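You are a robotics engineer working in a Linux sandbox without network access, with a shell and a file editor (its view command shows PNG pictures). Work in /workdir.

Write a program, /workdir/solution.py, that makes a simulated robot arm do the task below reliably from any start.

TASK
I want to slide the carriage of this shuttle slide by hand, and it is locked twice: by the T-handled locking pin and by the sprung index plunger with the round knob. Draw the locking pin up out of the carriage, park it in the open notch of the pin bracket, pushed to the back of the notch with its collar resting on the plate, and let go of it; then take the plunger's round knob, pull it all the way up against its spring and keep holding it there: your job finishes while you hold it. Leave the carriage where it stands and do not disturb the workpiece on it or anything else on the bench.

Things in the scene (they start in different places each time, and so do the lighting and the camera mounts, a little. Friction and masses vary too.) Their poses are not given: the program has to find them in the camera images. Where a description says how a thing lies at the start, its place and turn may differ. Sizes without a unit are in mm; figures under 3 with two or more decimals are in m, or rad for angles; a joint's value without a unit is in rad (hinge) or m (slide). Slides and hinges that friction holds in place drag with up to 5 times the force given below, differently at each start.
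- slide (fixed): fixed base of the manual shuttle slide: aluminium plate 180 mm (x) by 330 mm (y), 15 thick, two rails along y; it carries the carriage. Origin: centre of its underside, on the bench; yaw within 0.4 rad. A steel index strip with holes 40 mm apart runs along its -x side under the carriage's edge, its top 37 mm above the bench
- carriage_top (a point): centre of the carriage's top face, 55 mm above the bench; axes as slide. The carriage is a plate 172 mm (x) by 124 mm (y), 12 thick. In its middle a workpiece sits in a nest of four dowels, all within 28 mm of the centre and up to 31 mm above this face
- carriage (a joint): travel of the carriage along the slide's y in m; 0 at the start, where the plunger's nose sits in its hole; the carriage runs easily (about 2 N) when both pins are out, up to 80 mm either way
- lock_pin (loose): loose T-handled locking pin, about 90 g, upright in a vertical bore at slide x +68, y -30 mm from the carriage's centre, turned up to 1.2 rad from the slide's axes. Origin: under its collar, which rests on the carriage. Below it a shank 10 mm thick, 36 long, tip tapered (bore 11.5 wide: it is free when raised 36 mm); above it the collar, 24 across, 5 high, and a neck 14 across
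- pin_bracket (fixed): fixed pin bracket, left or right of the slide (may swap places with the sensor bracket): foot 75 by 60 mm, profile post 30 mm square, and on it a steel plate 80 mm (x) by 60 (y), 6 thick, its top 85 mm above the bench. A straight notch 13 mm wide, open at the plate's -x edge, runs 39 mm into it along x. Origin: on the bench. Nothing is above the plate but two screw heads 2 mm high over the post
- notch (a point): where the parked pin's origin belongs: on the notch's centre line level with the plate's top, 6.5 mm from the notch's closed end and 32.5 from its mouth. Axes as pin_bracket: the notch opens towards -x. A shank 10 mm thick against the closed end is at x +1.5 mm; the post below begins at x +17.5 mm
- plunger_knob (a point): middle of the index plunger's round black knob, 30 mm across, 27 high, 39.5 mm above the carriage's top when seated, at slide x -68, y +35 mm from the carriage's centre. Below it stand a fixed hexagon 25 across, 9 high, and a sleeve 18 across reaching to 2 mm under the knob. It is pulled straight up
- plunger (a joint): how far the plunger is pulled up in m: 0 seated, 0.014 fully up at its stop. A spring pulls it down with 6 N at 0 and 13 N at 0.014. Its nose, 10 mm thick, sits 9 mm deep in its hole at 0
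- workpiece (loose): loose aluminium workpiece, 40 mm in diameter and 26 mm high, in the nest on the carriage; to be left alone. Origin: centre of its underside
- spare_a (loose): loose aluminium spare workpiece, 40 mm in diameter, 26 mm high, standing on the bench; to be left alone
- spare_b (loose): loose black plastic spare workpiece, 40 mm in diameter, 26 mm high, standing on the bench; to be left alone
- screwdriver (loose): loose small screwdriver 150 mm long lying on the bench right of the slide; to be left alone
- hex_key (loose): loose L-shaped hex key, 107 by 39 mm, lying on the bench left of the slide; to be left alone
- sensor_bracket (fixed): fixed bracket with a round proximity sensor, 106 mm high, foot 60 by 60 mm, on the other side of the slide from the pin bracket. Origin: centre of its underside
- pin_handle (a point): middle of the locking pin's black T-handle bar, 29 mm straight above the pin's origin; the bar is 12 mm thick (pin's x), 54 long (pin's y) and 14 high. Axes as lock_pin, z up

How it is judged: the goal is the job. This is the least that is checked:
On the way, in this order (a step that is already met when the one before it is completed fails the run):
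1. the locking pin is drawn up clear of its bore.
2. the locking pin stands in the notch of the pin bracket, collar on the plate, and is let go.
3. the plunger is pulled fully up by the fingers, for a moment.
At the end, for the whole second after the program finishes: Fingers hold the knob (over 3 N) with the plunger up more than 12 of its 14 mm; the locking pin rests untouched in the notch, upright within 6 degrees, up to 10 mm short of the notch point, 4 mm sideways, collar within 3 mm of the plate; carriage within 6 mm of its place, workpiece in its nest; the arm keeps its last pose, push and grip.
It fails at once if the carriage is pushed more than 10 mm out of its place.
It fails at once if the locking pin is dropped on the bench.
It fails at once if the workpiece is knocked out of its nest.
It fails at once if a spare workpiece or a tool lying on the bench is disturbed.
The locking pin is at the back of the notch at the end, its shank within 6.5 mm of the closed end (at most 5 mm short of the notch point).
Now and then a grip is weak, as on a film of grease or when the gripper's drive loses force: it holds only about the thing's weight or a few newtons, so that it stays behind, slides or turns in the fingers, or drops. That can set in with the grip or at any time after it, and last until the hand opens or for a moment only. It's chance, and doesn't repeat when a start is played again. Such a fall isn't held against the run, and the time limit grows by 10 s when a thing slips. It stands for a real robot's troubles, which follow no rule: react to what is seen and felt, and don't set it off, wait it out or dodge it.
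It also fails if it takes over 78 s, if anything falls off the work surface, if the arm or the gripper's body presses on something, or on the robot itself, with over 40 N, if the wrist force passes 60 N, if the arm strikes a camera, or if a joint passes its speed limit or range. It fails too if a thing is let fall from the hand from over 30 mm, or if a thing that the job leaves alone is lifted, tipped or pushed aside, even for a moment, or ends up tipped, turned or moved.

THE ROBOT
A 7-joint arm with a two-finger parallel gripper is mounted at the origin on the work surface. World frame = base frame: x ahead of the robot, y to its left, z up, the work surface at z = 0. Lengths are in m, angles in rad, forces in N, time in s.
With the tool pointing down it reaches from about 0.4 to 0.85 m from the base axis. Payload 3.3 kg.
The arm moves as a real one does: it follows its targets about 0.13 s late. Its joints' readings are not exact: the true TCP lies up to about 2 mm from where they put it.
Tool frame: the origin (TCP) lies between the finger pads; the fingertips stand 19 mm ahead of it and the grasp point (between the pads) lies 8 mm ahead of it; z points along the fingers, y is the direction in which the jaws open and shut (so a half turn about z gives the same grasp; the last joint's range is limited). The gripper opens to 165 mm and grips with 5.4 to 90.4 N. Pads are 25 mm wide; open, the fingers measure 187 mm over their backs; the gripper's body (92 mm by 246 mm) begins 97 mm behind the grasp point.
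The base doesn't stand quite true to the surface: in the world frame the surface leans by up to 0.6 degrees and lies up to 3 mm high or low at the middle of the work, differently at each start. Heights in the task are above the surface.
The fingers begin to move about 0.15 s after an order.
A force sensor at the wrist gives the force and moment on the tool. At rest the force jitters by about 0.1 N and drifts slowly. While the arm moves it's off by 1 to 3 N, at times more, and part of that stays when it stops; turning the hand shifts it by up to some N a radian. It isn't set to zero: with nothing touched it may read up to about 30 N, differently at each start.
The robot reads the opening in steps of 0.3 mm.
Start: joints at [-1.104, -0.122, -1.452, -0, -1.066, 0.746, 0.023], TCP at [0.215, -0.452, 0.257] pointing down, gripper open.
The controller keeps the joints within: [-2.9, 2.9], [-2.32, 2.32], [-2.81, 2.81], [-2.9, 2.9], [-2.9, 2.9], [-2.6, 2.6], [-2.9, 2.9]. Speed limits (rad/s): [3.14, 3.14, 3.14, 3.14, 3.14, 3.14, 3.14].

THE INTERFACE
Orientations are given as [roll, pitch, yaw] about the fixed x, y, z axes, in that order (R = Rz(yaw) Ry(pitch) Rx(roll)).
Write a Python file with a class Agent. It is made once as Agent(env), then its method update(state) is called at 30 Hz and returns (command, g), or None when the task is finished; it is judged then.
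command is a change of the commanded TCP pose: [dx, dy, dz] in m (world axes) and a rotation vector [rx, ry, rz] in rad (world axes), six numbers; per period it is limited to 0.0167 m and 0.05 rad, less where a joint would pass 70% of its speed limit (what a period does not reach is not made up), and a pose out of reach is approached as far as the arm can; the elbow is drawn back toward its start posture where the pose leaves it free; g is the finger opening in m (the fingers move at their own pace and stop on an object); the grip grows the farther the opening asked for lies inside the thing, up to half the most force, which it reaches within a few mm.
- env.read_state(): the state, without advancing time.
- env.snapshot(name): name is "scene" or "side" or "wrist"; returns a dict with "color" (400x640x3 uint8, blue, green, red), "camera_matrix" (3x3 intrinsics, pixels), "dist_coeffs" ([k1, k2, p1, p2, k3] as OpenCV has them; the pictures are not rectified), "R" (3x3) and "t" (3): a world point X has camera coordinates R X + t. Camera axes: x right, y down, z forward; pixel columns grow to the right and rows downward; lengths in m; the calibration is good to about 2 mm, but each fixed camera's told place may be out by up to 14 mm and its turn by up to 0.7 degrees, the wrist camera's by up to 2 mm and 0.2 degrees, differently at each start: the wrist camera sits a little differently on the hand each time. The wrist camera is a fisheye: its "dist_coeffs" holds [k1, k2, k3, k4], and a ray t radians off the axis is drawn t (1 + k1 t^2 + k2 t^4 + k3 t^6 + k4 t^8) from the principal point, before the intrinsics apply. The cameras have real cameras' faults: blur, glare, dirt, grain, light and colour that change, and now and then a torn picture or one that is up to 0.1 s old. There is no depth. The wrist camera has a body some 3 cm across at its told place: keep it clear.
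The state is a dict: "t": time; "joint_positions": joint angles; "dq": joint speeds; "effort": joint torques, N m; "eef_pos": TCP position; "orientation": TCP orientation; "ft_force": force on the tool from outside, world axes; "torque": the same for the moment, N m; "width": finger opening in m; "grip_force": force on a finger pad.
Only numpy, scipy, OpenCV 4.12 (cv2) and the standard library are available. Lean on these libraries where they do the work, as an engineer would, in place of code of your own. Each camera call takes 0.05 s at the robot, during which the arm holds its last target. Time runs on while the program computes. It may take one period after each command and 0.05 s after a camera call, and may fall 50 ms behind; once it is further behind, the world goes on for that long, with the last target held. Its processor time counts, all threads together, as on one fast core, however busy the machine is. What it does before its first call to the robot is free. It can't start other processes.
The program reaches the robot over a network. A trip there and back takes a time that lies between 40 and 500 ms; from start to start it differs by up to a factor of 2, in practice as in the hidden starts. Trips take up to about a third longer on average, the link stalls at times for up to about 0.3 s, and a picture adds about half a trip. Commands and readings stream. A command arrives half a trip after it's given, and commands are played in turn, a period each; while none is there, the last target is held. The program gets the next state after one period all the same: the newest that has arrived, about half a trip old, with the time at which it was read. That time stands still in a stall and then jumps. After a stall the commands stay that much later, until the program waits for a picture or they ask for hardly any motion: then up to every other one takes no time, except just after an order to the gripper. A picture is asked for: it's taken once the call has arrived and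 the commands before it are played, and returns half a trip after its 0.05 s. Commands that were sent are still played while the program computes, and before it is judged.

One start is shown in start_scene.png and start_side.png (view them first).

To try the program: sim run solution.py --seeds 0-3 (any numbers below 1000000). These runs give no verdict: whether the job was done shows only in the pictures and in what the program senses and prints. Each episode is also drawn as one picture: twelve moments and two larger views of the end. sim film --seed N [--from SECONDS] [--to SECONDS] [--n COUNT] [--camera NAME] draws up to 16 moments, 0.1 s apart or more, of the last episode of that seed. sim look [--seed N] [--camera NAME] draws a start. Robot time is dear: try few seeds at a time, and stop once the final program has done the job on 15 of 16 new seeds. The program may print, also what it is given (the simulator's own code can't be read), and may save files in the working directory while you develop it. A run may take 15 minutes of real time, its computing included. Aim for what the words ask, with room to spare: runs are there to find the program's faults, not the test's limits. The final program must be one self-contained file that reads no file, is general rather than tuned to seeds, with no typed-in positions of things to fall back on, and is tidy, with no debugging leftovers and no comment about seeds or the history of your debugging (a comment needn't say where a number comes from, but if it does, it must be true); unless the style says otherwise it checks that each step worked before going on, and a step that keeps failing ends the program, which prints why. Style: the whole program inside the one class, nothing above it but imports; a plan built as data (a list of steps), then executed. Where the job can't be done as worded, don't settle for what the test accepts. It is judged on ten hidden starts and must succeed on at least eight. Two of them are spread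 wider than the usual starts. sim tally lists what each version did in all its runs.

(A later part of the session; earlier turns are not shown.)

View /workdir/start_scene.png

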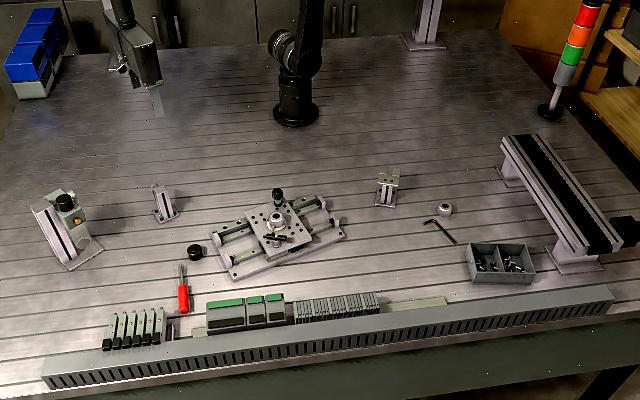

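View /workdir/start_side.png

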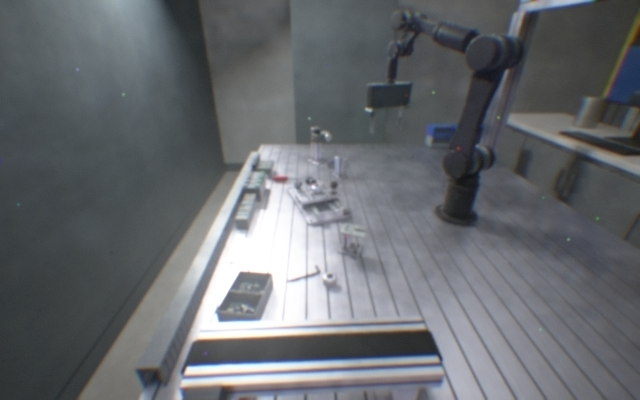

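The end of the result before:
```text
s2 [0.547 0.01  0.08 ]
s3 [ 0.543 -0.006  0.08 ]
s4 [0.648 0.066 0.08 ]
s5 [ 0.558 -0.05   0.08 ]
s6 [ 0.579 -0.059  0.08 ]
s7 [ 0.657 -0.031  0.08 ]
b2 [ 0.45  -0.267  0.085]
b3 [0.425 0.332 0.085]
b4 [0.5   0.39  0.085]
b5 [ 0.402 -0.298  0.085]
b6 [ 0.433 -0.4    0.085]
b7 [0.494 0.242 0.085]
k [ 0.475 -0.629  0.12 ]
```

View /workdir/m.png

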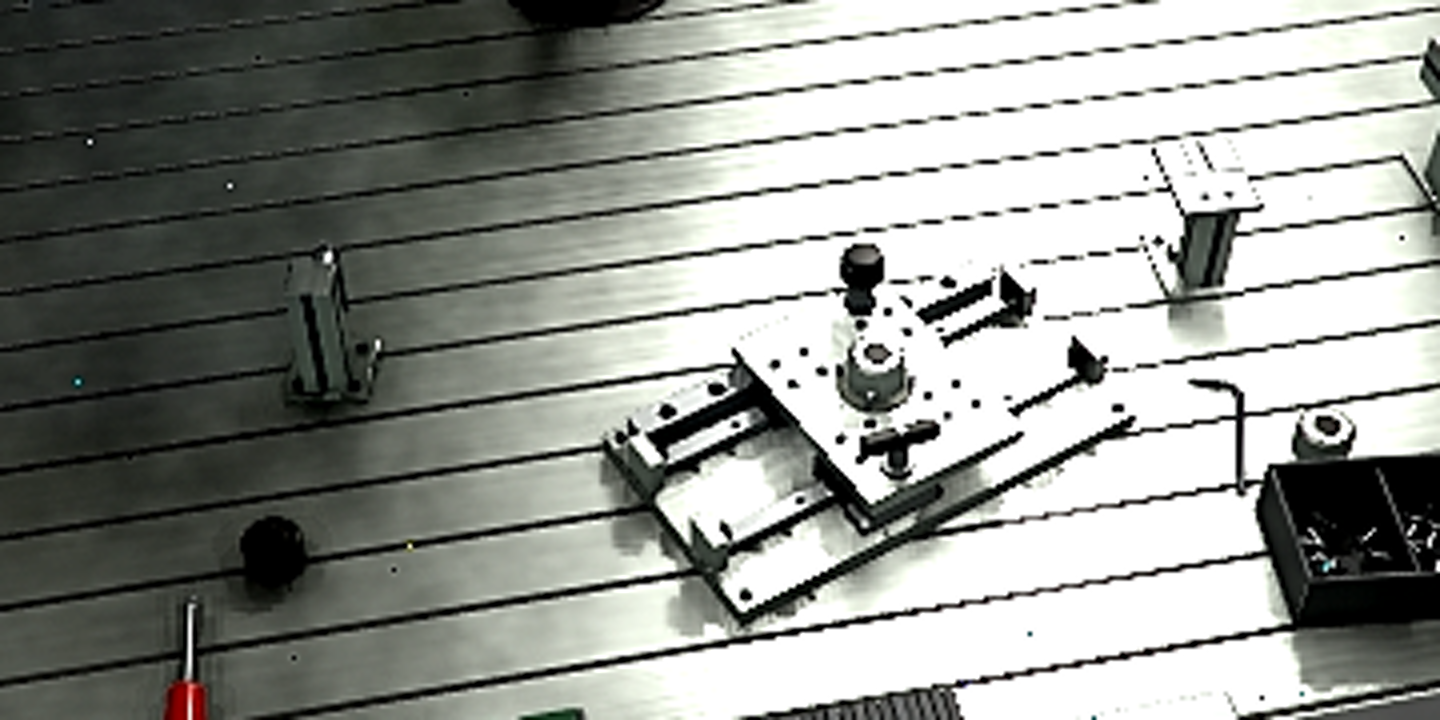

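```bash
cd /workdir; cat > dev/p1.py <<'E'
import numpy as np, pickle, time
from scipy.spatial.transform import Rotation as Ro
class Agent:
    def __init__(s,env):
        s.env=env; s.gen=s.run(); s.g=0.165; s.shots=[]; s.log=[]
    def update(s,st):
        s.st=st; s.log.append((st,getattr(s,'p',None)))
        return next(s.gen,None)
    def move(s,p,yaw,v=0.35):
        R=Ro.from_euler('xyz',[np.pi,0,yaw]); dp=np.array(p)-s.p; dr=(R*s.R.inv()).as_rotvec()
        n=int(30*max(1.5*np.linalg.norm(dp)/v,1.5*np.linalg.norm(dr)/1.3,.3))
        u=np.linspace(0,1,n+1); u=np.diff(3*u*u-2*u**3); p0=s.p
        for k in u:
            s.p=s.p+dp*k
            yield np.r_[dp*k,dr*k],s.g
        s.R=R
    def wait(s,t):
        for _ in range(int(t*30)): yield np.zeros(6),s.g
    def shot(s,n='wrist'):
        c=s.env.snapshot(n); c['st']=s.env.read_state(); c['name']=n; c['cmd']=s.p.copy(); s.shots.append(c)
        print(n,round(s.st['t'],2),round(c['st']['t'],2),((c['st']['eef_pos']-s.p)*1000).round(1),c['st']['joint_positions'].round(2),c['st']['ft_force'].round(1))
    def run(s):
        s.p=np.array(s.st['eef_pos']); s.R=Ro.from_euler('xyz',s.st['orientation'])
        s.shot('scene')
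        for p,y in [((.42,-.3,.2),np.pi),((.53,0,.2),np.pi),((.42,.3,.2),np.pi),((.53,0,.15),np.pi)]:
            yield from s.move(p,y); yield from s.wait(.4); s.shot()
        s.g=0.05
        yield from s.wait(1.5); s.shot()
        pickle.dump((s.shots,s.log),open('data/p1_%d.pkl'%(time.time()*10%1e7),'wb'))
E
time sim run dev/p1.py --seeds 1-4; ls -t data pics
```

```text
seed 1: ran (11.35 s)
  peaks (forces smoothed over 0.04 s; joint_speed as a share of its limit): {'wrist_N': 2.96, 'joint_speed': 0.23}
  printed:
    scene 0.0 0.17 [ 0. -0.  0.] [-1.1  -0.12 -1.45  0.   -1.07  0.74  0.02] [  2.  -12.   -5.7]
    wrist 1.88 2.13 [-2.1 -0.3  1.3] [-0.6  -0.09 -1.53  0.   -1.03  0.68 -0.6 ] [  2.  -10.2  -5.4]
    wrist 3.9 4.16 [-1.8 -0.4  1.3] [ 0.02 -0.05 -1.5  -0.   -1.01  0.69  0.02] [  2.2 -10.7  -5.4]
    wrist 5.92 6.19 [-1.7 -1.2  1.3] [ 0.65 -0.09 -1.53 -0.   -1.03  0.68  0.64] [  2.6 -10.6  -5.6]
    wrist 7.96 8.22 [-1.8 -0.9  1.4] [ 0.02 -0.04 -1.58 -0.   -0.98  0.62  0.02] [  1.9 -10.8  -5.2]
    wrist 9.72 9.98 [-0.6 -0.5  1.3] [ 0.02 -0.04 -1.58 -0.   -0.98  0.61  0.02] [  2.4 -10.4  -5.3]
seed 2: ran (11.61 s, 0.05 s of it while the program computed)
  peaks (forces smoothed over 0.04 s; joint_speed as a share of its limit): {'wrist_N': 2.65, 'joint_speed': 0.25}
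  printed:
    scene 0.0 0.21 [-0. -0. -0.] [-1.1  -0.12 -1.45  0.   -1.07  0.74  0.02] [ -0.5  -4.7 -18.2]
    wrist 1.86 2.17 [-0.5 -0.7  2.5] [-0.6  -0.09 -1.53  0.   -1.03  0.67 -0.6 ] [ -0.6  -4.4 -18.2]
    wrist 3.93 4.23 [-0.5 -1.1  2.6] [ 0.02 -0.06 -1.5  -0.   -1.01  0.68  0.02] [ -0.9  -4.5 -17.9]
    wrist 5.99 6.31 [-0.6 -1.   2.5] [ 0.64 -0.09 -1.53 -0.   -1.03  0.67  0.65] [ -0.7  -4.1 -18.3]
    wrist 8.07 8.38 [-0.6  0.4  2.6] [ 0.02 -0.05 -1.58  0.   -0.98  0.61  0.02] [ -0.8  -4.6 -18.4]
    wrist 9.88 10.18 [-0.4 -1.1  2.6] [ 0.02 -0.05 -1.58 -0.   -0.98  0.61  0.02] [ -0.6  -4.6 -18.1]
seed 3: ran (11.22 s)
  peaks (forces smoothed over 0.04 s; joint_speed as a share of its limit): {'wrist_N': 2.72, 'joint_speed': 0.25}
  printed:
    scene 0.0 0.17 [-0. -0.  0.] [-1.1  -0.12 -1.45  0.   -1.07  0.74  0.02] [ 5.8 -0.2  0.4]
    wrist 1.83 2.07 [-1.6 -0.2  1.3] [-0.6  -0.09 -1.53 -0.   -1.03  0.67 -0.6 ] [ 5.1 -0.3  0.3]
    wrist 3.84 4.08 [-1.7 -0.5  1.3] [ 0.02 -0.06 -1.5  -0.   -1.01  0.68  0.02] [ 5.2 -0.1  0.1]
    wrist 5.85 6.09 [-1.2 -1.3  1.3] [ 0.64 -0.09 -1.53 -0.   -1.03  0.67  0.65] [ 5.4 -0.2  0.3]
    wrist 7.86 8.11 [-1.7 -0.2  1.4] [ 0.02 -0.04 -1.59 -0.   -0.98  0.61  0.02] [ 5.6 -0.1  0.4]
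    wrist 9.6 9.86 [-1.6 -0.5  1.3] [ 0.02 -0.04 -1.59 -0.   -0.98  0.61  0.02] [5.1 0.  0.1]
seed 4: ran (12.15 s)
  peaks (forces smoothed over 0.04 s; joint_speed as a share of its limit): {'wrist_N': 2.91, 'joint_speed': 0.23}
  printed:
    scene 0.0 0.27 [ 0.  0. -0.] [-1.1  -0.12 -1.45  0.   -1.07  0.74  0.02] [-14.7  -1.1  -4.7]
    wrist 1.97 2.35 [-1.7 -1.3  2.6] [-0.6  -0.09 -1.53  0.   -1.03  0.68 -0.6 ] [-14.1  -2.2  -4.6]
    wrist 3.97 4.58 [-1.3 -0.9  2.6] [ 0.02 -0.06 -1.5  -0.   -1.01  0.69  0.02] [-13.8  -1.5  -4.4]
    wrist 6.34 6.72 [-1.5 -1.6  2.6] [ 0.65 -0.09 -1.53 -0.   -1.03  0.68  0.64] [-13.8  -1.8  -4.7]
    wrist 8.47 8.87 [-1.6 -1.4  2.7] [ 0.02 -0.04 -1.58 -0.   -0.98  0.62  0.02] [-13.8  -1.4  -4.7]
    wrist 10.37 10.75 [-0.4 -0.9  2.7] [ 0.02 -0.04 -1.58 -0.   -0.98  0.61  0.02] [-13.8  -1.3  -4.6]
seed 1 drawn, picture: /workdir/pics/film_5_1.png
seed 2 drawn, picture: /workdir/pics/film_5_2.png
seed 3 drawn, picture: /workdir/pics/film_5_3.png
seed 4 drawn, picture: /workdir/pics/film_5_4.png
4 run
pics:
film_5_4.png
film_5_3.png
film_5_2.png
film_5_1.png
look_7.png
look_6.png
look_5.png
look_4.png
look_3.png
look_2.png
look_1.png

data:
p1_2221806.pkl
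p1_2221804.pkl
p1_2221802.pkl
p1_2221795.pkl
p0.pkl

real	0m25.569s
user	0m0.037s
sys	0m0.020s
```

```bash
cd /workdir; python3 -c "
import pickle,glob,cv2,numpy as np
R=[]
for f in sorted(glob.glob('data/p1_*')):
    S,L=pickle.load(open(f,'rb'))
    R.append(np.hstack([S[i]['color'] for i in (1,2,3)]))
    print(f,S[1]['camera_matrix'][:2].ravel(),S[1]['dist_coeffs'])
    from scipy.spatial.transform import Rotation as Ro
    for c in S[1:]:
        st=c['st'];Rt=Ro.from_euler('xyz',st['orientation']).as_matrix()
        print((Rt.T@(-np.array(c['R']).T@c['t']-st['eef_pos'])*1000).round(2),Ro.from_matrix(Rt.T@c['R'].T).as_rotvec().round(4),st['width'])
cv2.imwrite('m.png',np.vstack(R))
cv2.imwrite('m2.png',cv2.resize(S[5]['color'],None,fx=3,fy=3,interpolation=cv2.INTER_CUBIC))
"
```

View /workdir/m.png

View /workdir/m2.png

```text
data/p1_2221795.pkl [247.032   0.    319.044   0.    247.128 201.428] [-0.02242  0.00425 -0.00316  0.00027]
[ -79.92    7.02 -190.13] [-0.192   0.1916 -1.5623] 0.16494799999999998
[ -79.97    6.95 -190.23] [-0.1917  0.1915 -1.5625] 0.16494799999999998
[ -79.96    6.89 -190.21] [-0.1918  0.1916 -1.5624] 0.16494799999999998
[ -79.97    6.04 -190.23] [-0.1918  0.1915 -1.5592] 0.16494799999999998
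[ -80.04    6.94 -190.2 ] [-0.1919  0.1915 -1.5623] 0.049867999999999996
data/p1_2221802.pkl [247.032   0.    319.044   0.    247.128 201.428] [-0.02242  0.00425 -0.00316  0.00027]
[ -79.99    7.03 -190.24] [-0.1919  0.1914 -1.5624] 0.16494799999999998
[ -79.97    6.98 -190.2 ] [-0.1919  0.1915 -1.5625] 0.16494799999999998
[ -79.59    7.53 -190.2 ] [-0.1917  0.1918 -1.5637] 0.16494799999999998
[ -79.97    6.89 -190.22] [-0.1919  0.1916 -1.5621] 0.16494799999999998
[ -80.05    6.94 -190.2 ] [-0.1918  0.1915 -1.5623] 0.049867999999999996
data/p1_2221804.pkl [247.032   0.    319.044   0.    247.128 201.428] [-0.02242  0.00425 -0.00316  0.00027]
[ -80.66    7.64 -190.35] [-0.1901  0.1913 -1.5639] 0.16494799999999998
[ -80.01    6.95 -190.21] [-0.1917  0.1914 -1.5624] 0.16494799999999998
[ -80.07    7.02 -190.26] [-0.1918  0.1905 -1.5626] 0.16494799999999998
[ -79.97    6.9  -190.21] [-0.1918  0.1915 -1.5621] 0.16494799999999998
[ -80.05    6.94 -190.21] [-0.1918  0.1915 -1.5623] 0.049867999999999996
data/p1_2221806.pkl [247.032   0.    319.044   0.    247.128 201.428] [-0.02242  0.00425 -0.00316  0.00027]
[ -80.81    8.05 -190.25] [-0.1901  0.1914 -1.5647] 0.16494799999999998
[ -79.88    6.94 -190.2 ] [-0.1924  0.1921 -1.5623] 0.16494799999999998
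[ -80.1     7.   -190.28] [-0.1917  0.1903 -1.5626] 0.16494799999999998
[ -79.92    6.91 -190.22] [-0.192   0.1916 -1.562 ] 0.16494799999999998
[ -80.05    6.93 -190.21] [-0.1918  0.1915 -1.5623] 0.049867999999999996
```

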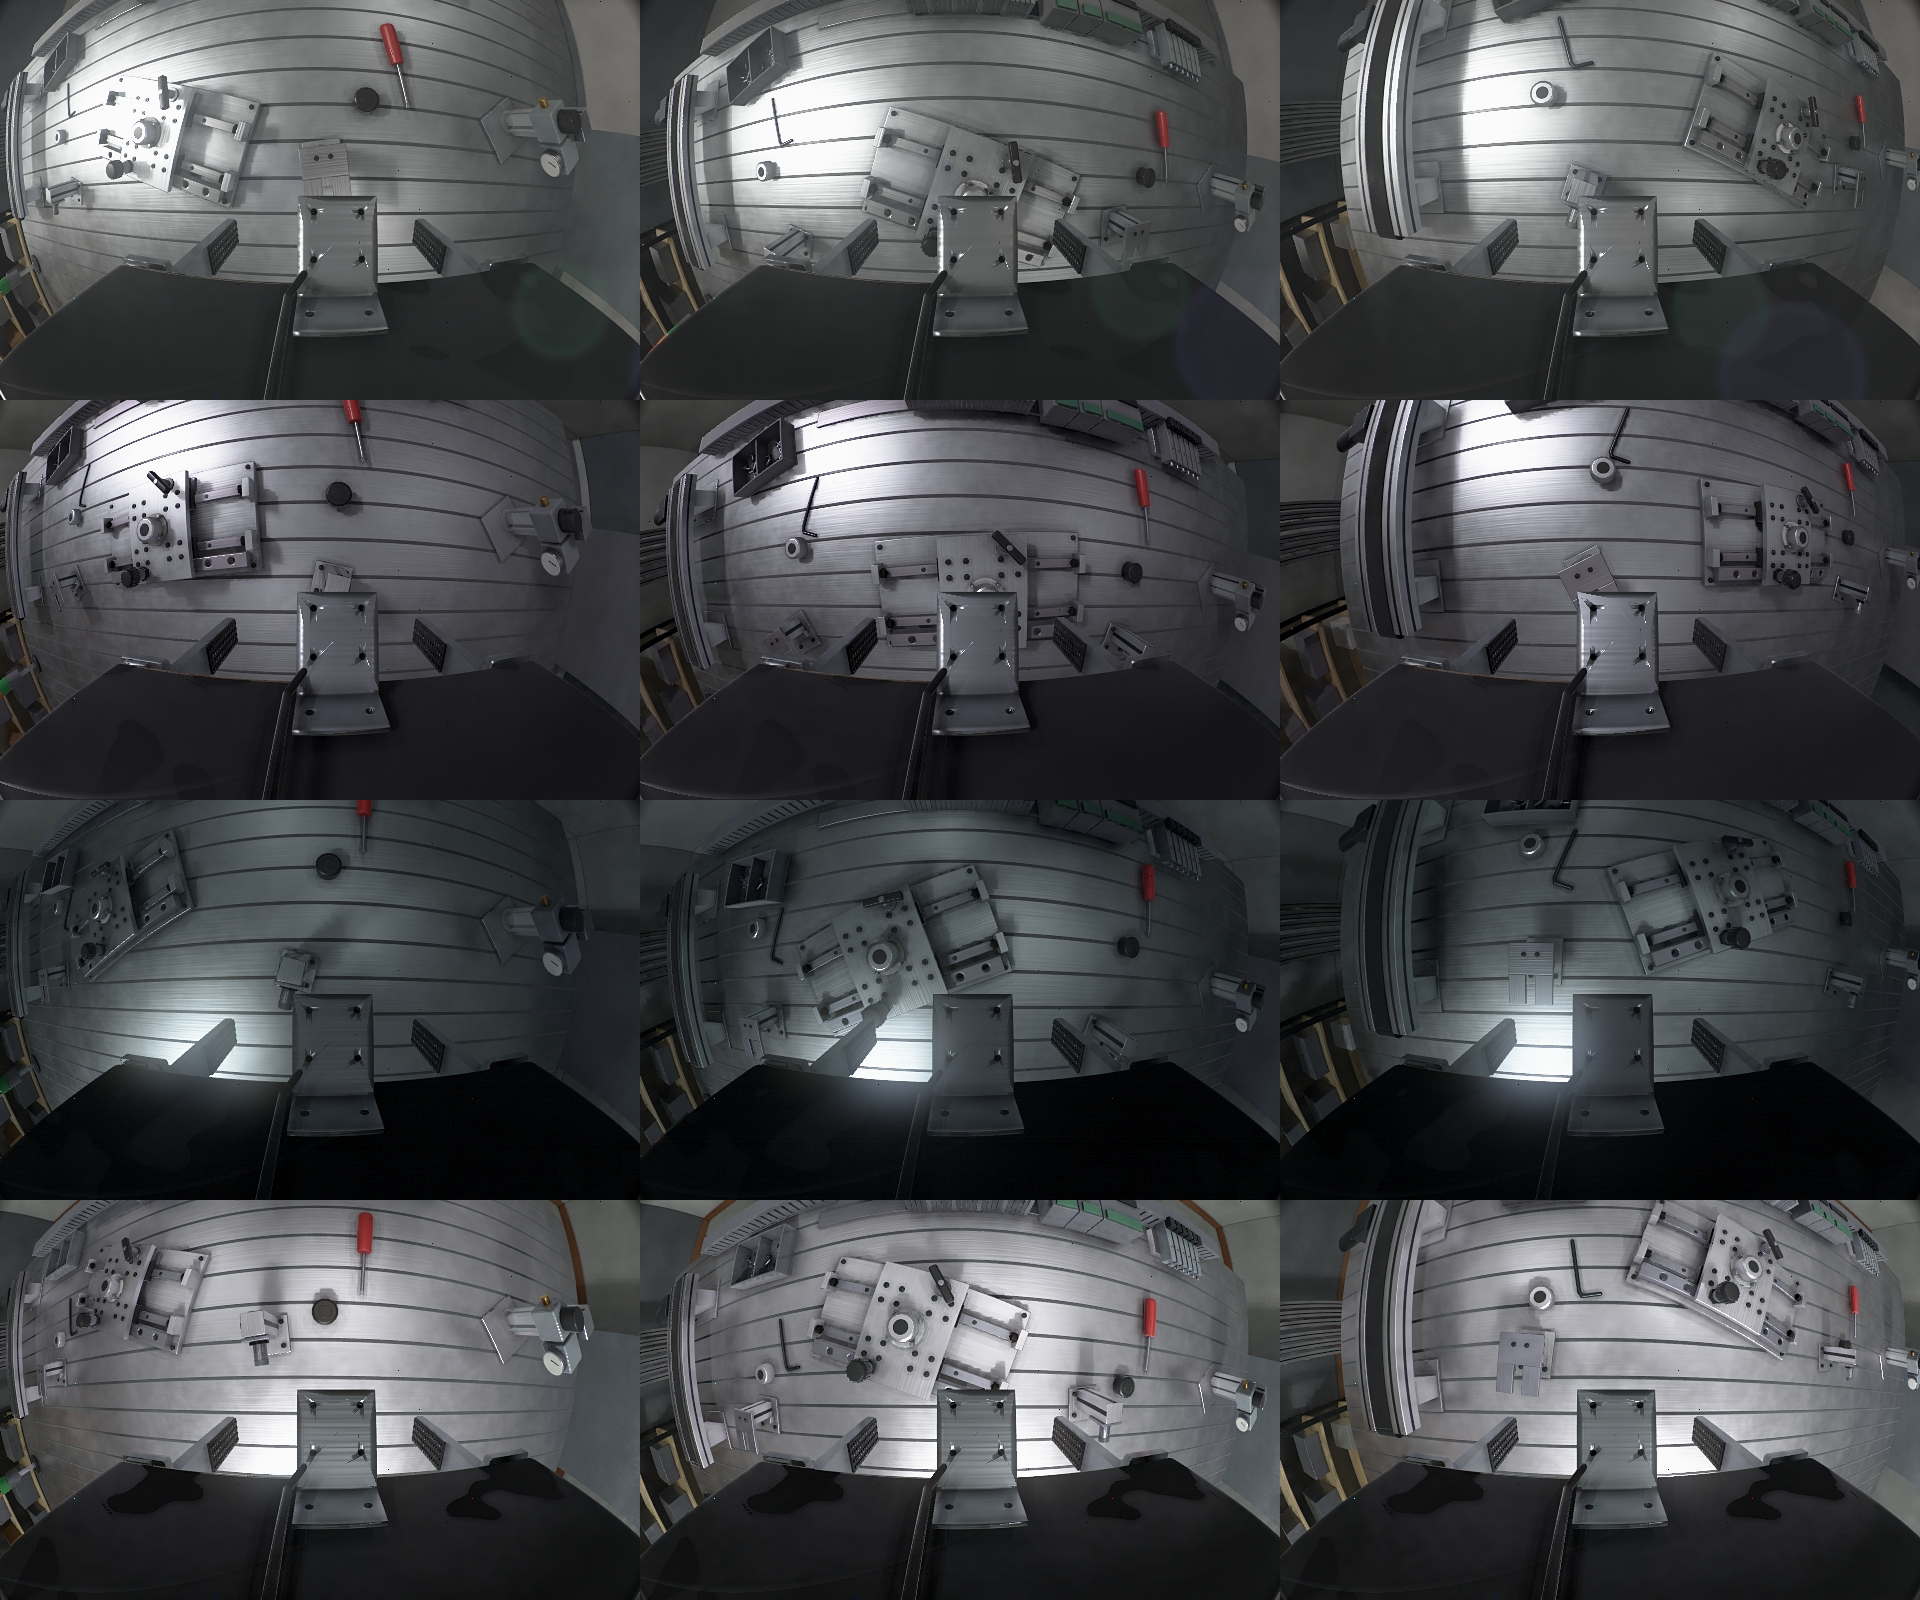

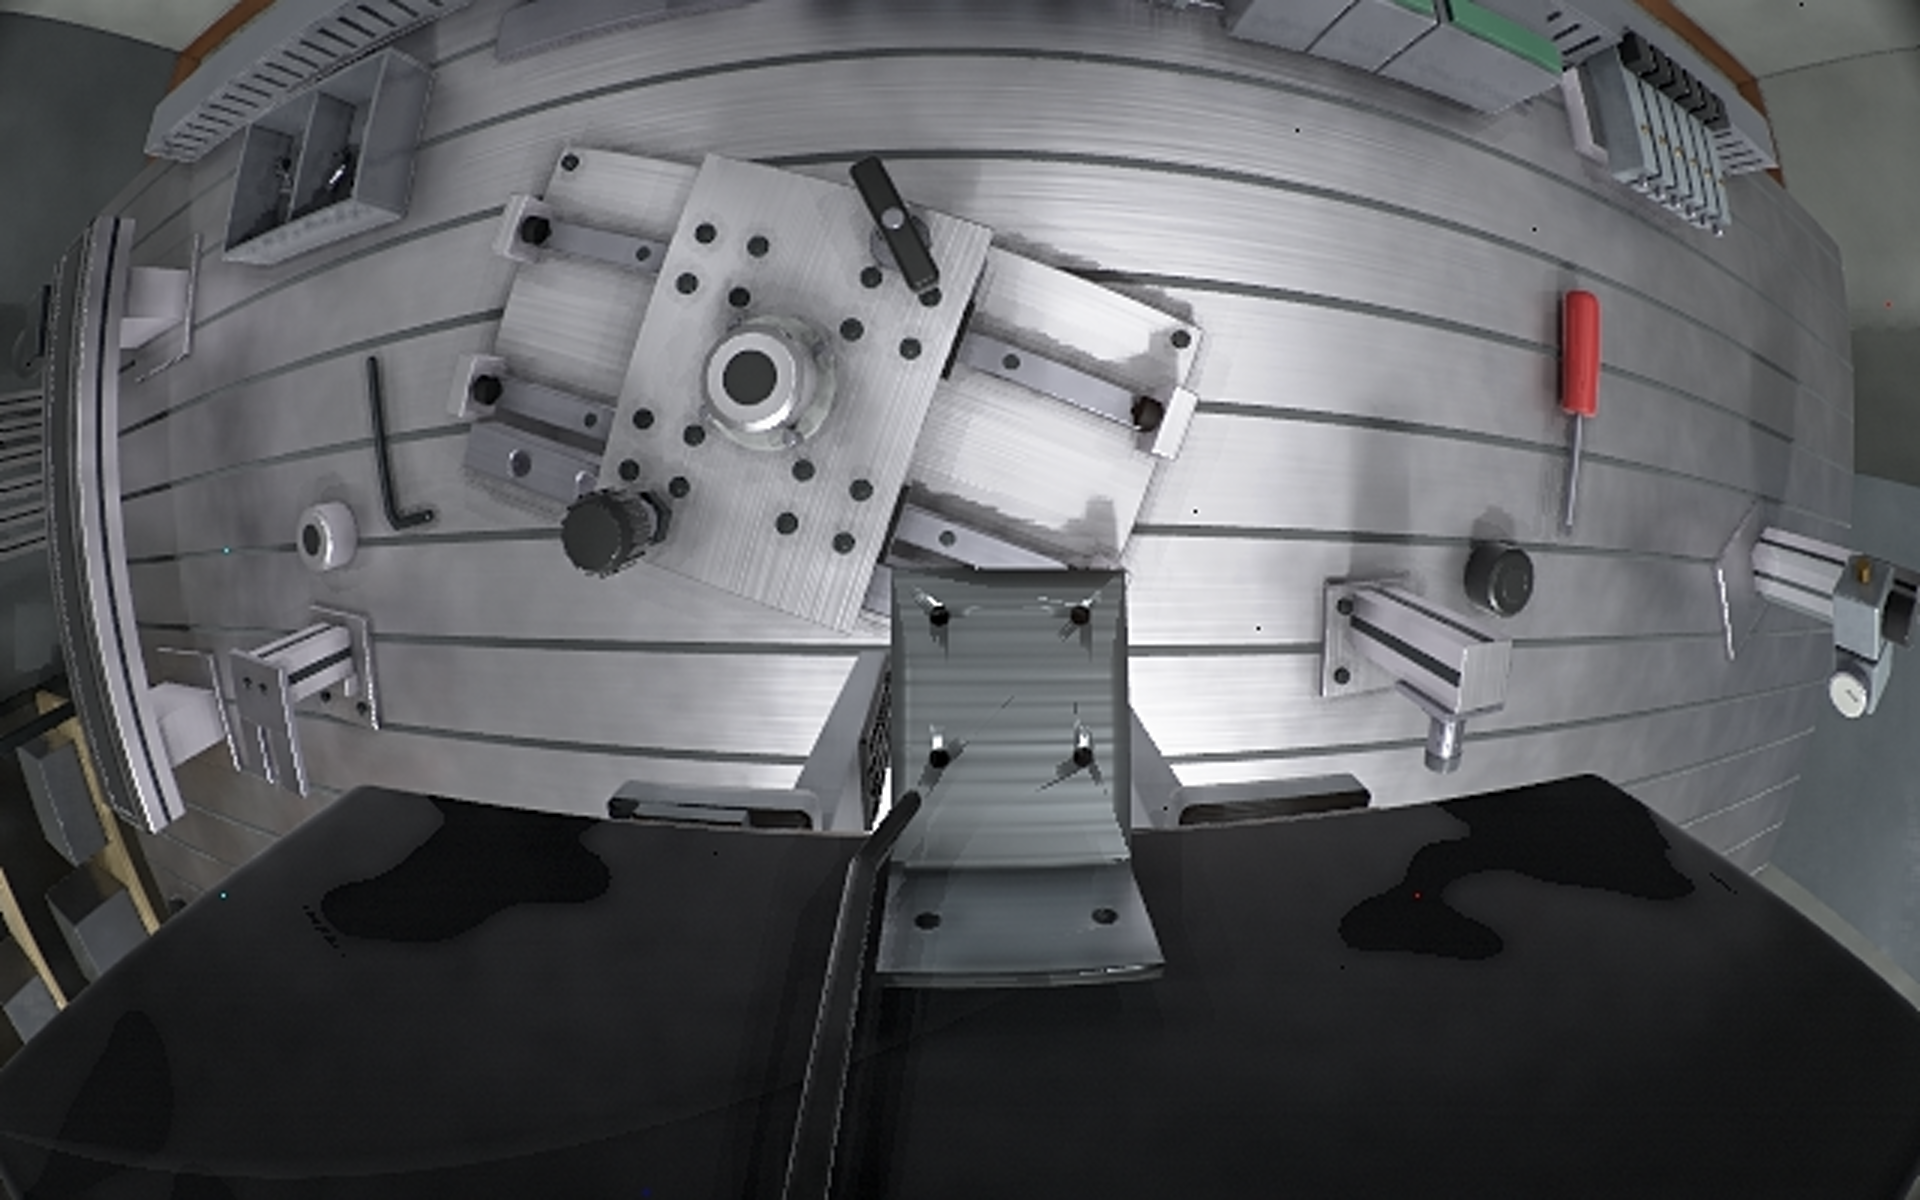

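```bash
cd /workdir; cat > dev/u.py <<'E'
import pickle,glob,cv2,numpy as np
def proj(c,X):
    P=X@c['R'].T+c['t']; r=np.hypot(P[...,0],P[...,1])+1e-12; t=np.arctan2(r,P[...,2]); k=c['dist_coeffs']
    d=t*(1+k[0]*t**2+k[1]*t**4+k[2]*t**6+k[3]*t**8)/r; K=c['camera_matrix']
    return np.stack([K[0,0]*P[...,0]*d+K[0,2],K[1,1]*P[...,1]*d+K[1,2]],-1)
def ortho(c,x,y,z,yaw,h,res):
    a=np.arange(-h,h+1e-9,res);U,V=np.meshgrid(a,a)
    X=np.stack([x+U*np.cos(yaw)-V*np.sin(yaw),y+U*np.sin(yaw)+V*np.cos(yaw),U*0+z],-1)
    return cv2.remap(c['color'],proj(c,X).astype('f4'),None,cv2.INTER_CUBIC)
E
python3 -c "
import sys;sys.path.insert(0,'dev')
from u import *
F=sorted(glob.glob('data/p1_*'))
S,L=pickle.load(open(F[3],'rb'));S3,L=pickle.load(open(F[2],'rb'))
a=ortho(S[5],.64,.065,.055,-.37,.12,.00025);b=ortho(S[3],.47,.38,.085,0,.12,.00025)
c=ortho(S[1],.64,.065,.085,-.37,.12,.00025);d=ortho(S3[3],.47,.38,.085,0,.12,.00025)
cv2.imwrite('m.png',np.vstack([np.hstack([a,b]),np.hstack([c,cv2.convertScaleAbs(d,alpha=2)])]))
"
```

View /workdir/m.png

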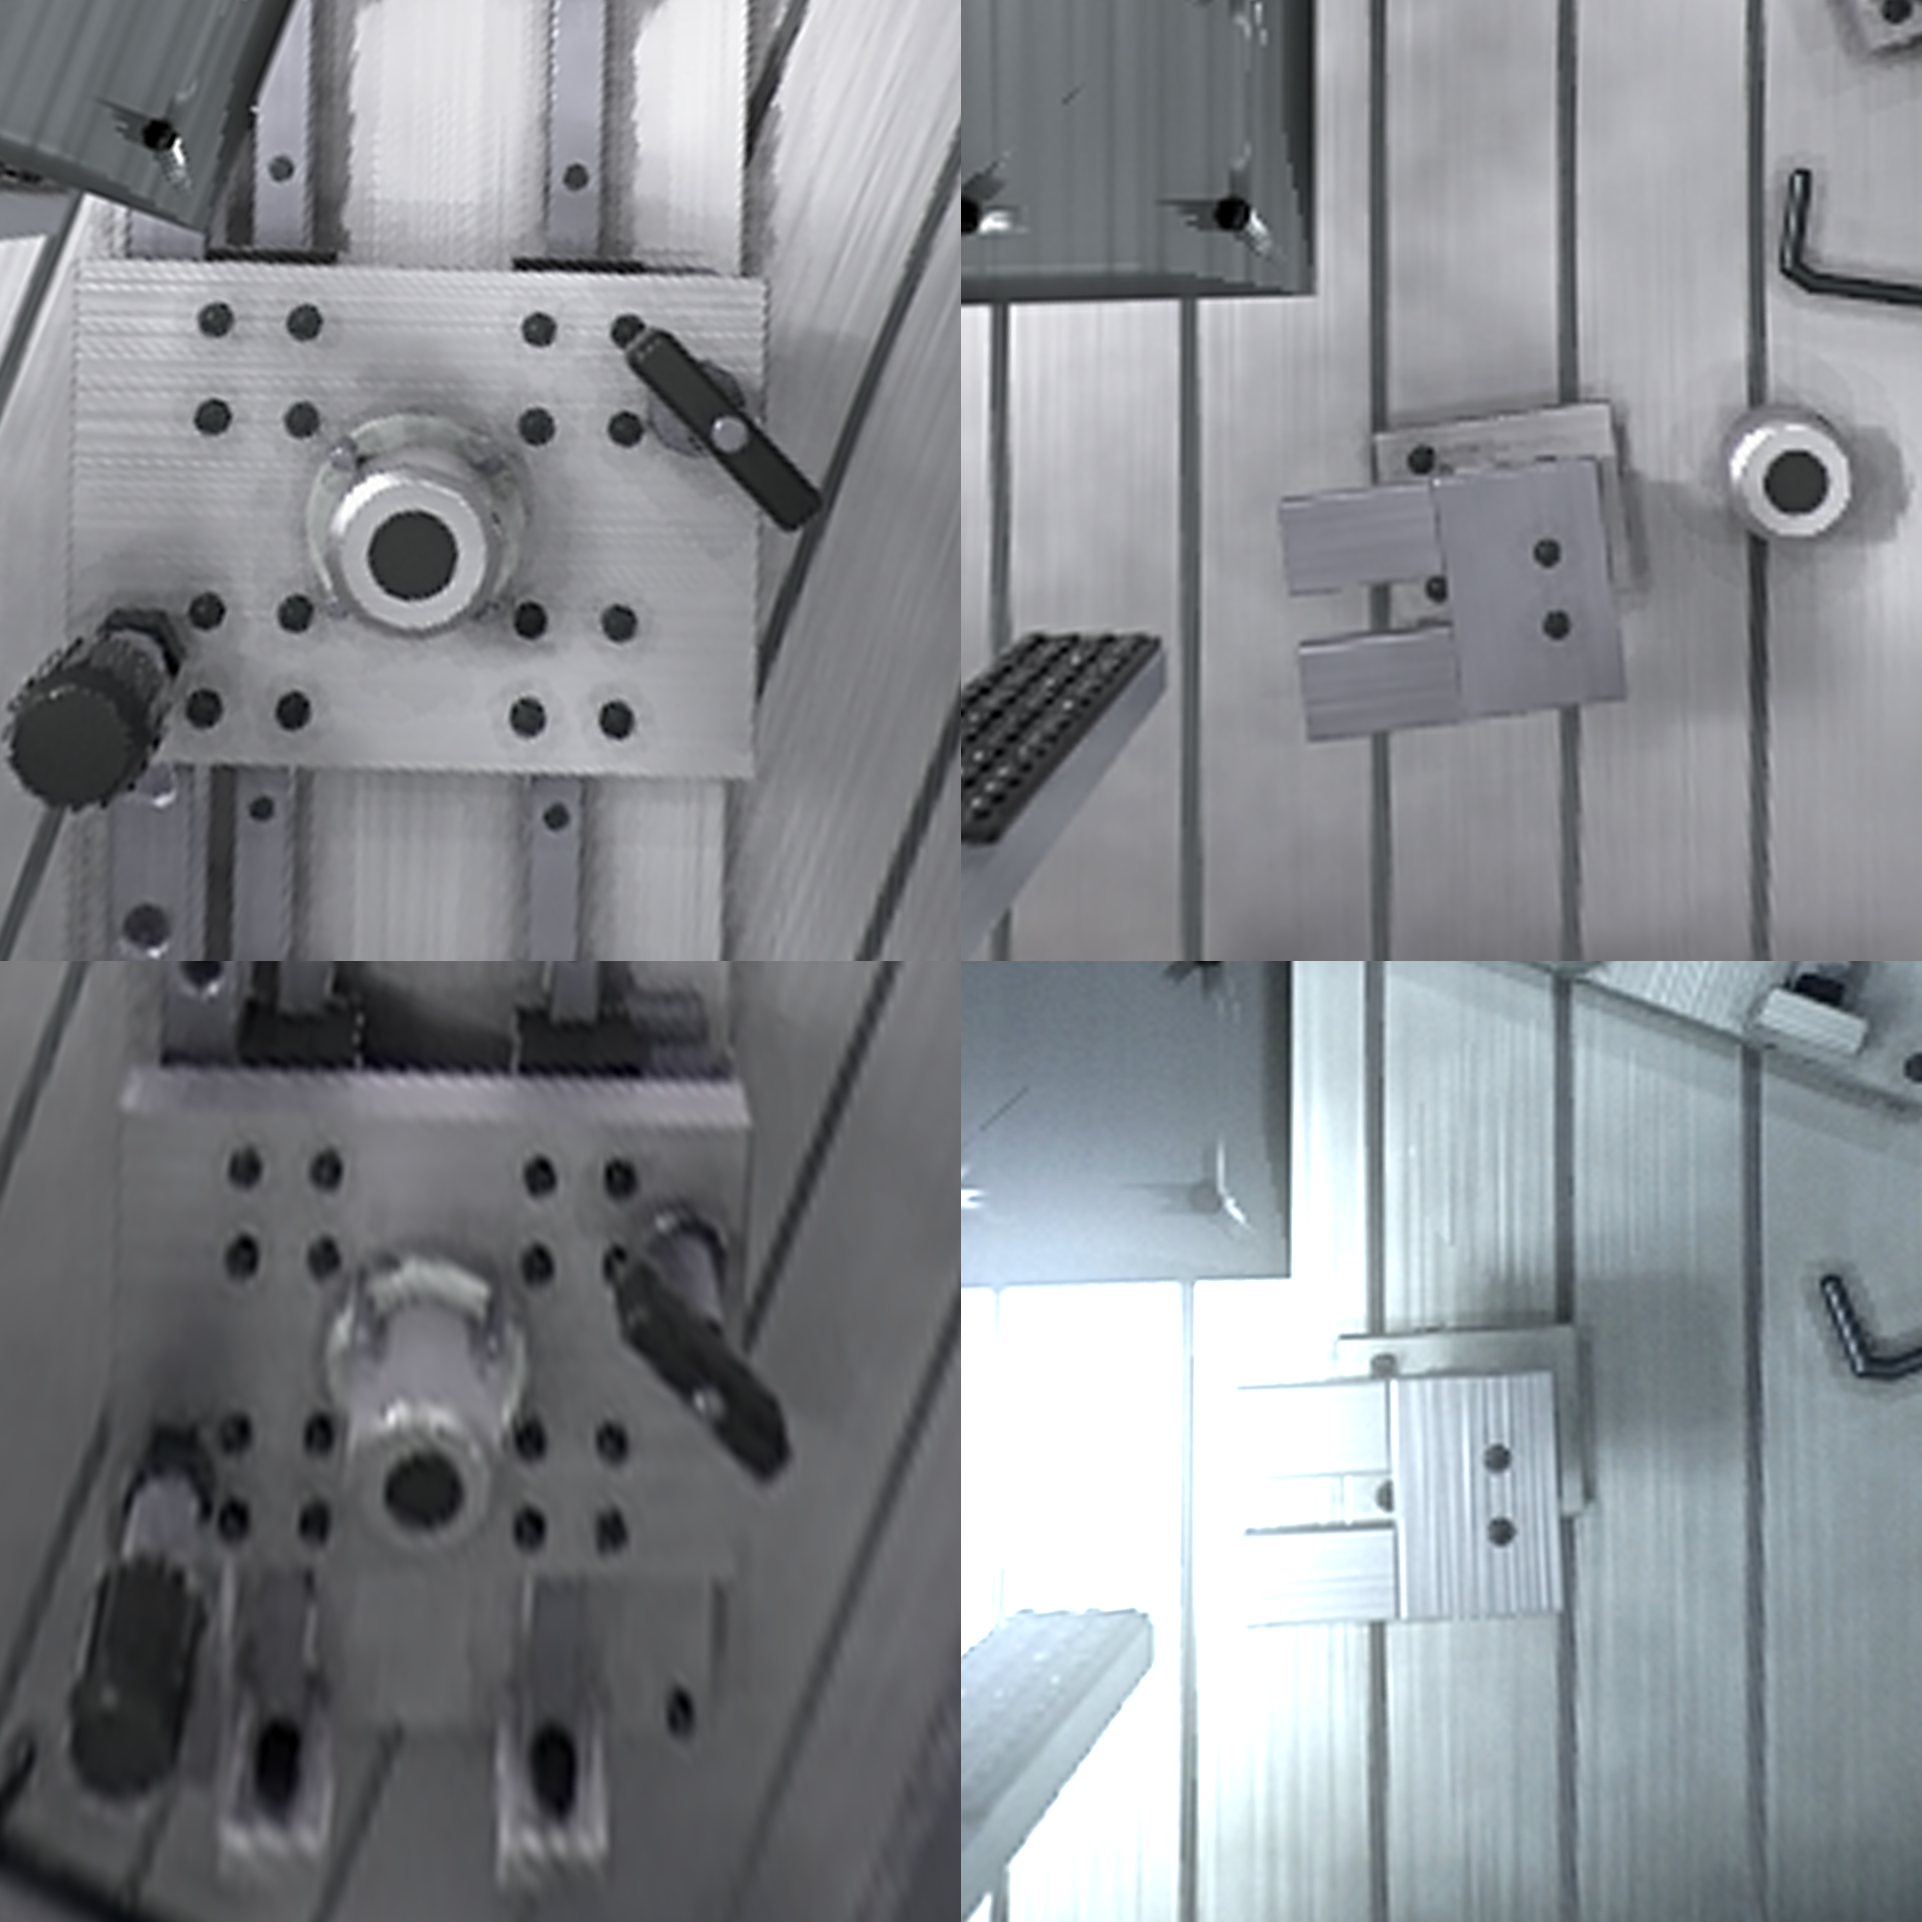

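```bash
cd /workdir; python3 -c "import matplotlib" ; python3 -c "
import sys;sys.path.insert(0,'dev')
from u import *
np.set_printoptions(precision=2,suppress=True,linewidth=200)
F=sorted(glob.glob('data/p1_*'))
S,L=pickle.load(open(F[0],'rb'))
for i,(st,p) in enumerate(L):
    if p is not None and i>150: print(i,round(st['t'],3),(st['eef_pos']-p)*1000,st['ft_force'],st['torque'],round(st['width']*1000,1),round(st['grip_force'],1))
"
```

```text
151 5.825 [-0.5  -4.64  2.27] [ -0.88  -2.93 -18.25] [-0.11  0.08  0.  ] 164.9 0.0
152 5.858 [-1.03 -2.9   2.31] [ -1.21  -4.22 -18.06] [-0.14  0.06 -0.  ] 164.9 0.0
153 5.9 [-1.36 -1.69  2.36] [ -0.66  -3.92 -18.13] [-0.18  0.07  0.  ] 164.9 0.0
154 5.925 [-1.39 -1.36  2.39] [ -1.27  -4.22 -17.9 ] [-0.19  0.06  0.  ] 164.9 0.0
155 5.967 [-1.29 -1.18  2.43] [ -0.83  -4.17 -18.2 ] [-0.25  0.04  0.01] 164.9 0.0
156 5.992 [-1.17 -1.17  2.46] [ -0.6   -4.21 -18.13] [-0.24  0.04 -0.  ] 164.9 0.0
157 6.342 [-0.79 -0.5   2.63] [ -0.53  -4.32 -18.21] [-0.24  0.03 -0.  ] 164.9 0.0
158 6.375 [-1.35  1.05  2.88] [ -0.46  -4.19 -18.22] [-0.22  0.05 -0.01] 164.9 0.0
159 6.4 [-2.27  3.57  3.3 ] [ -0.77  -4.5  -18.19] [-0.22  0.03  0.01] 164.9 0.0
160 6.433 [-3.51  7.    3.87] [ -0.4   -4.49 -18.08] [-0.21  0.04  0.02] 164.9 0.0
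161 6.467 [-5.08 11.29  4.59] [ -0.49  -4.35 -18.17] [-0.24  0.03  0.  ] 164.9 0.0
162 6.508 [-6.94 16.4   5.44] [ -0.58  -4.23 -18.11] [-0.24  0.04  0.  ] 164.9 0.0
163 6.533 [-9.09 22.25  6.41] [ -0.27  -4.29 -18.18] [-0.24  0.05  0.01] 164.9 0.0
164 6.567 [-11.39  28.67   7.51] [ -0.8   -3.53 -18.39] [-0.18  0.08 -0.01] 164.9 0.0
165 6.608 [-13.48  35.11   8.71] [ -1.16  -3.84 -18.9 ] [-0.17  0.09  0.02] 164.9 0.0
166 6.642 [-15.46  41.67  10.02] [ -1.42  -3.18 -18.43] [-0.11  0.08 -0.  ] 164.9 0.0
167 6.675 [-17.35  48.    11.26] [ -1.3   -3.04 -18.5 ] [-0.11  0.09  0.01] 164.9 0.0
168 6.708 [-19.13  54.    12.32] [  0.13  -2.53 -18.69] [-0.13  0.1  -0.  ] 164.9 0.0
169 6.742 [-20.81  59.56  13.24] [  0.4   -2.58 -18.26] [-0.08  0.06 -0.  ] 164.9 0.0
170 6.775 [-22.52  64.56  14.01] [ -0.24  -1.83 -18.43] [-0.11  0.07  0.01] 164.9 0.0
171 6.8 [-24.76  70.47  14.95] [  0.77  -2.16 -18.28] [-0.14  0.08  0.02] 164.9 0.0
172 6.842 [-25.82  73.07  15.33] [  0.21  -2.89 -17.47] [-0.15  0.09 -0.  ] 164.9 0.0
173 6.875 [-27.19  76.76  15.95] [  0.41  -4.99 -16.36] [-0.27  0.01  0.02] 164.9 0.0
174 6.892 [-29.9   84.03  17.18] [ -0.14  -4.27 -16.76] [-0.22  0.06  0.02] 164.9 0.0
175 6.933 [-30.75  86.31  17.58] [ -0.05  -4.14 -16.86] [-0.22  0.04  0.01] 164.9 0.0
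176 6.975 [-31.35  88.25  17.89] [ -1.94  -3.1  -18.54] [-0.06  0.12  0.  ] 164.9 0.0
177 7.008 [-32.18  90.88  18.39] [  0.17  -3.33 -18.04] [-0.17  0.07  0.  ] 164.9 0.0
178 7.025 [-34.55  97.46  19.51] [ -0.31  -2.02 -18.37] [-0.16  0.08 -0.02] 164.9 0.0
179 7.067 [-34.24  96.79  19.43] [ -0.97  -2.83 -17.91] [-0.17  0.04  0.01] 164.9 0.0
180 7.1 [-34.56  97.78  19.62] [ -0.32  -3.05 -17.28] [-0.19  0.06  0.02] 164.9 0.0
181 7.142 [-33.82  95.62  19.27] [  2.18  -3.91 -16.89] [-0.2   0.04 -0.01] 164.9 0.0
182 7.175 [-33.95  95.39  19.23] [  0.71  -3.71 -18.2 ] [-0.19  0.04 -0.01] 164.9 0.0
183 7.2 [-34.92  97.36  19.55] [  0.33  -4.34 -17.94] [-0.21  0.02  0.01] 164.9 0.0
184 7.242 [-33.95  93.42  18.93] [  0.05  -4.89 -17.91] [-0.22  0.04  0.01] 164.9 0.0
185 7.267 [-34.55  94.5   19.39] [ -0.49  -5.56 -16.65] [-0.24  0.04  0.01] 164.9 0.0
186 7.3 [-34.03  92.39  19.53] [  0.17  -4.33 -16.78] [-0.24  0.04  0.01] 164.9 0.0
187 7.342 [-32.36  87.09  19.06] [ -2.41  -4.05 -18.18] [-0.25  0.03  0.01] 164.9 0.0
188 7.375 [-31.42  84.07  18.74] [ -1.32  -3.97 -17.21] [-0.26  0.04 -0.01] 164.9 0.0
189 7.4 [-31.19  83.25  18.7 ] [ -0.95  -4.4  -18.64] [-0.25  0.05  0.  ] 164.9 0.0
190 7.442 [-28.77  76.56  17.62] [ -0.46  -5.57 -17.23] [-0.26  0.03 -0.01] 164.9 0.0
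191 7.475 [-27.08  71.96  16.55] [  0.04  -5.49 -17.33] [-0.26  0.03 -0.  ] 164.9 0.0
192 7.508 [-25.28  66.68  15.13] [  2.03  -4.26 -18.86] [-0.25 -0.06 -0.  ] 164.9 0.0
193 7.525 [-25.32  65.78  14.72] [  1.3   -3.71 -17.47] [-0.24 -0.01  0.02] 164.9 0.0
194 7.575 [-22.28  53.98  12.25] [  0.95  -7.53 -17.67] [-0.53  0.   -0.01] 164.9 0.0
195 7.6 [-21.15  50.09  11.37] [ -0.11  -3.93 -17.4 ] [-0.11  0.07 -0.03] 164.9 0.0
196 7.642 [-18.2   41.28   9.71] [  0.06  -4.93 -17.87] [-0.25  0.02  0.01] 164.9 0.0
197 7.667 [-16.26  35.89   8.78] [  0.78  -5.24 -18.  ] [-0.34 -0.    0.02] 164.9 0.0
198 7.7 [-13.66  28.63   7.53] [ -0.11  -4.4  -18.78] [-0.31 -0.   -0.  ] 164.9 0.0
199 7.742 [-10.79  20.39   6.14] [ -0.27  -5.54 -19.1 ] [-0.36 -0.01 -0.01] 164.9 0.0
200 7.767 [-9.25 15.99  5.4 ] [ -1.3   -4.94 -18.84] [-0.35 -0.   -0.  ] 164.9 0.0
201 7.808 [-7.04  9.58  4.31] [ -1.16  -6.08 -18.01] [-0.37  0.   -0.01] 164.9 0.0
202 7.842 [-5.52  5.43  3.62] [ -1.37  -7.14 -19.31] [-0.38 -0.01  0.  ] 164.9 0.0
203 7.867 [-4.54  2.95  3.21] [ -1.24  -5.76 -18.44] [-0.39 -0.01  0.  ] 164.9 0.0
204 7.908 [-3.24  0.07  2.76] [ -0.87  -6.01 -18.24] [-0.37  0.02 -0.01] 164.9 0.0
205 7.942 [-2.5  -1.17  2.57] [ -0.42  -5.43 -18.55] [-0.32  0.    0.01] 164.9 0.0
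206 7.975 [-2.   -1.73  2.49] [ -0.56  -5.   -17.94] [-0.32  0.02  0.02] 164.9 0.0
207 8.0 [-1.72 -1.87  2.47] [ -0.25  -4.73 -17.98] [-0.29  0.01 -0.  ] 164.9 0.0
208 8.042 [-1.39 -1.83  2.5 ] [ -0.45  -4.15 -18.04] [-0.24  0.02  0.02] 164.9 0.0
209 8.067 [-1.24 -1.72  2.53] [ -0.66  -3.94 -17.89] [-0.22  0.04 -0.  ] 164.9 0.0
210 8.417 [-0.56  0.45  2.6 ] [ -0.56  -4.43 -18.23] [-0.24  0.03  0.01] 164.9 0.0
211 8.45 [-0.55  0.55  2.59] [ -0.38  -4.58 -18.35] [-0.23  0.03 -0.01] 164.9 0.0
212 8.475 [-0.53  0.56  2.58] [ -0.27  -4.18 -18.21] [-0.21  0.03 -0.  ] 164.9 0.0
213 8.508 [-0.52  0.49  2.58] [ -0.66  -4.56 -18.48] [-0.23  0.04 -0.01] 164.9 0.0
214 8.55 [-0.51  0.46  2.57] [ -0.38  -4.19 -18.37] [-0.24  0.04  0.01] 164.9 0.0
215 8.575 [-0.5   0.39  2.56] [ -0.34  -4.33 -18.62] [-0.24  0.05  0.01] 164.9 0.0
216 8.6 [-0.5   0.31  2.55] [ -0.39  -4.44 -18.34] [-0.24  0.02  0.  ] 164.9 0.0
217 8.65 [-0.49  0.13  2.55] [ -0.3   -4.4  -18.33] [-0.24  0.02  0.01] 164.9 0.0
218 8.683 [-0.49  0.    2.55] [ -0.31  -4.29 -18.22] [-0.23  0.05 -0.01] 164.9 0.0
219 8.717 [-0.48 -0.12  2.54] [ -0.38  -4.37 -18.39] [-0.26  0.04 -0.01] 163.0 0.0
220 8.75 [-0.48 -0.24  2.55] [ -0.51  -4.34 -18.43] [-0.25  0.05 -0.  ] 157.8 0.0
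221 8.775 [-0.48 -0.34  2.54] [ -0.46  -4.54 -18.11] [-0.25  0.02  0.01] 152.3 0.0
222 8.808 [-0.48 -0.43  2.54] [ -0.26  -4.78 -18.1 ] [-0.25  0.04  0.01] 144.7 0.0
223 8.85 [-0.48 -0.55  2.54] [ -0.5   -4.29 -18.29] [-0.26  0.04 -0.  ] 134.3 0.0
224 8.883 [-0.48 -0.64  2.54] [ -0.5   -4.49 -18.22] [-0.27  0.01  0.  ] 125.5 0.0
225 8.9 [-0.48 -0.67  2.54] [ -0.32  -4.21 -18.41] [-0.25  0.03  0.  ] 121.1 0.0
226 8.942 [-0.48 -0.75  2.54] [ -0.5   -4.35 -18.21] [-0.24  0.04  0.01] 110.1 0.0
227 8.975 [-0.48 -0.8   2.54] [ -0.3   -4.55 -18.1 ] [-0.24  0.03 -0.02] 101.4 0.0
228 9.008 [-0.48 -0.84  2.54] [ -0.63  -4.24 -18.14] [-0.24  0.03 -0.01] 92.6 0.0
229 9.042 [-0.48 -0.87  2.54] [ -0.24  -4.55 -18.19] [-0.26  0.03  0.  ] 83.8 0.0
230 9.083 [-0.48 -0.9   2.53] [ -0.33  -4.15 -18.32] [-0.25  0.03 -0.01] 72.6 0.0
231 9.108 [-0.48 -0.92  2.53] [ -0.57  -4.23 -18.25] [-0.24  0.02 -0.  ] 66.0 0.0
232 9.15 [-0.48 -0.94  2.54] [ -0.28  -4.49 -18.36] [-0.24  0.03  0.  ] 57.0 0.0
233 9.175 [-0.48 -0.94  2.54] [ -0.37  -4.23 -18.35] [-0.24  0.04 -0.01] 54.0 0.0
234 9.217 [-0.49 -0.95  2.54] [ -0.4   -4.21 -18.41] [-0.25  0.03  0.01] 51.8 0.0
235 9.242 [-0.48 -0.96  2.54] [ -0.39  -4.3  -18.42] [-0.23  0.04  0.  ] 51.0 0.0
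236 9.283 [-0.48 -0.95  2.53] [ -0.33  -4.48 -18.35] [-0.23  0.02  0.  ] 50.4 0.0
237 9.317 [-0.48 -0.96  2.54] [ -0.6   -4.36 -18.32] [-0.25  0.03 -0.  ] 50.1 0.0
238 9.35 [-0.48 -0.97  2.54] [ -0.3   -4.21 -18.42] [-0.24  0.03 -0.02] 50.1 0.0
239 9.383 [-0.48 -0.96  2.54] [ -0.67  -4.55 -18.17] [-0.25  0.04 -0.  ] 50.1 0.0
240 9.408 [-0.48 -0.97  2.53] [ -0.58  -4.31 -18.28] [-0.25  0.04  0.01] 50.1 0.0
241 9.45 [-0.48 -1.    2.54] [ -0.53  -4.12 -18.58] [-0.24  0.05 -0.  ] 50.1 0.0
242 9.483 [-0.48 -1.03  2.54] [ -0.64  -4.18 -18.27] [-0.24  0.05 -0.02] 50.1 0.0
243 9.508 [-0.48 -1.06  2.53] [ -0.31  -4.41 -18.12] [-0.24  0.03 -0.  ] 49.9 0.0
244 9.542 [-0.48 -1.07  2.54] [ -0.49  -4.49 -18.46] [-0.24  0.04 -0.  ] 49.9 0.0
245 9.575 [-0.47 -1.08  2.54] [ -0.46  -4.5  -18.36] [-0.24  0.03 -0.01] 49.9 0.0
246 9.617 [-0.45 -1.1   2.54] [ -0.44  -4.31 -18.37] [-0.25  0.03 -0.01] 49.9 0.0
247 9.65 [-0.45 -1.11  2.54] [ -0.52  -4.42 -18.27] [-0.24  0.03 -0.01] 49.9 0.0
248 9.675 [-0.44 -1.12  2.54] [ -0.62  -4.01 -18.17] [-0.26  0.03  0.01] 49.9 0.0
249 9.708 [-0.44 -1.12  2.54] [ -0.39  -4.41 -18.29] [-0.25  0.04  0.01] 49.9 0.0
250 9.742 [-0.44 -1.13  2.54] [ -0.29  -4.41 -18.29] [-0.23  0.02  0.01] 49.9 0.0
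251 9.775 [-0.44 -1.13  2.55] [ -0.3   -4.36 -18.3 ] [-0.24  0.03  0.02] 49.9 0.0
252 9.808 [-0.44 -1.14  2.54] [ -0.46  -4.15 -18.41] [-0.25  0.03 -0.01] 49.9 0.0
253 9.842 [-0.44 -1.14  2.55] [ -0.48  -4.58 -18.16] [-0.25  0.03 -0.  ] 49.9 0.0
254 9.883 [-0.44 -1.14  2.55] [ -0.34  -4.17 -18.28] [-0.25  0.03  0.01] 49.9 0.0
Traceback (most recent call last):
  File "<string>", line 1, in <module>
    import matplotlib
ModuleNotFoundError: No module named 'matplotlib'
```

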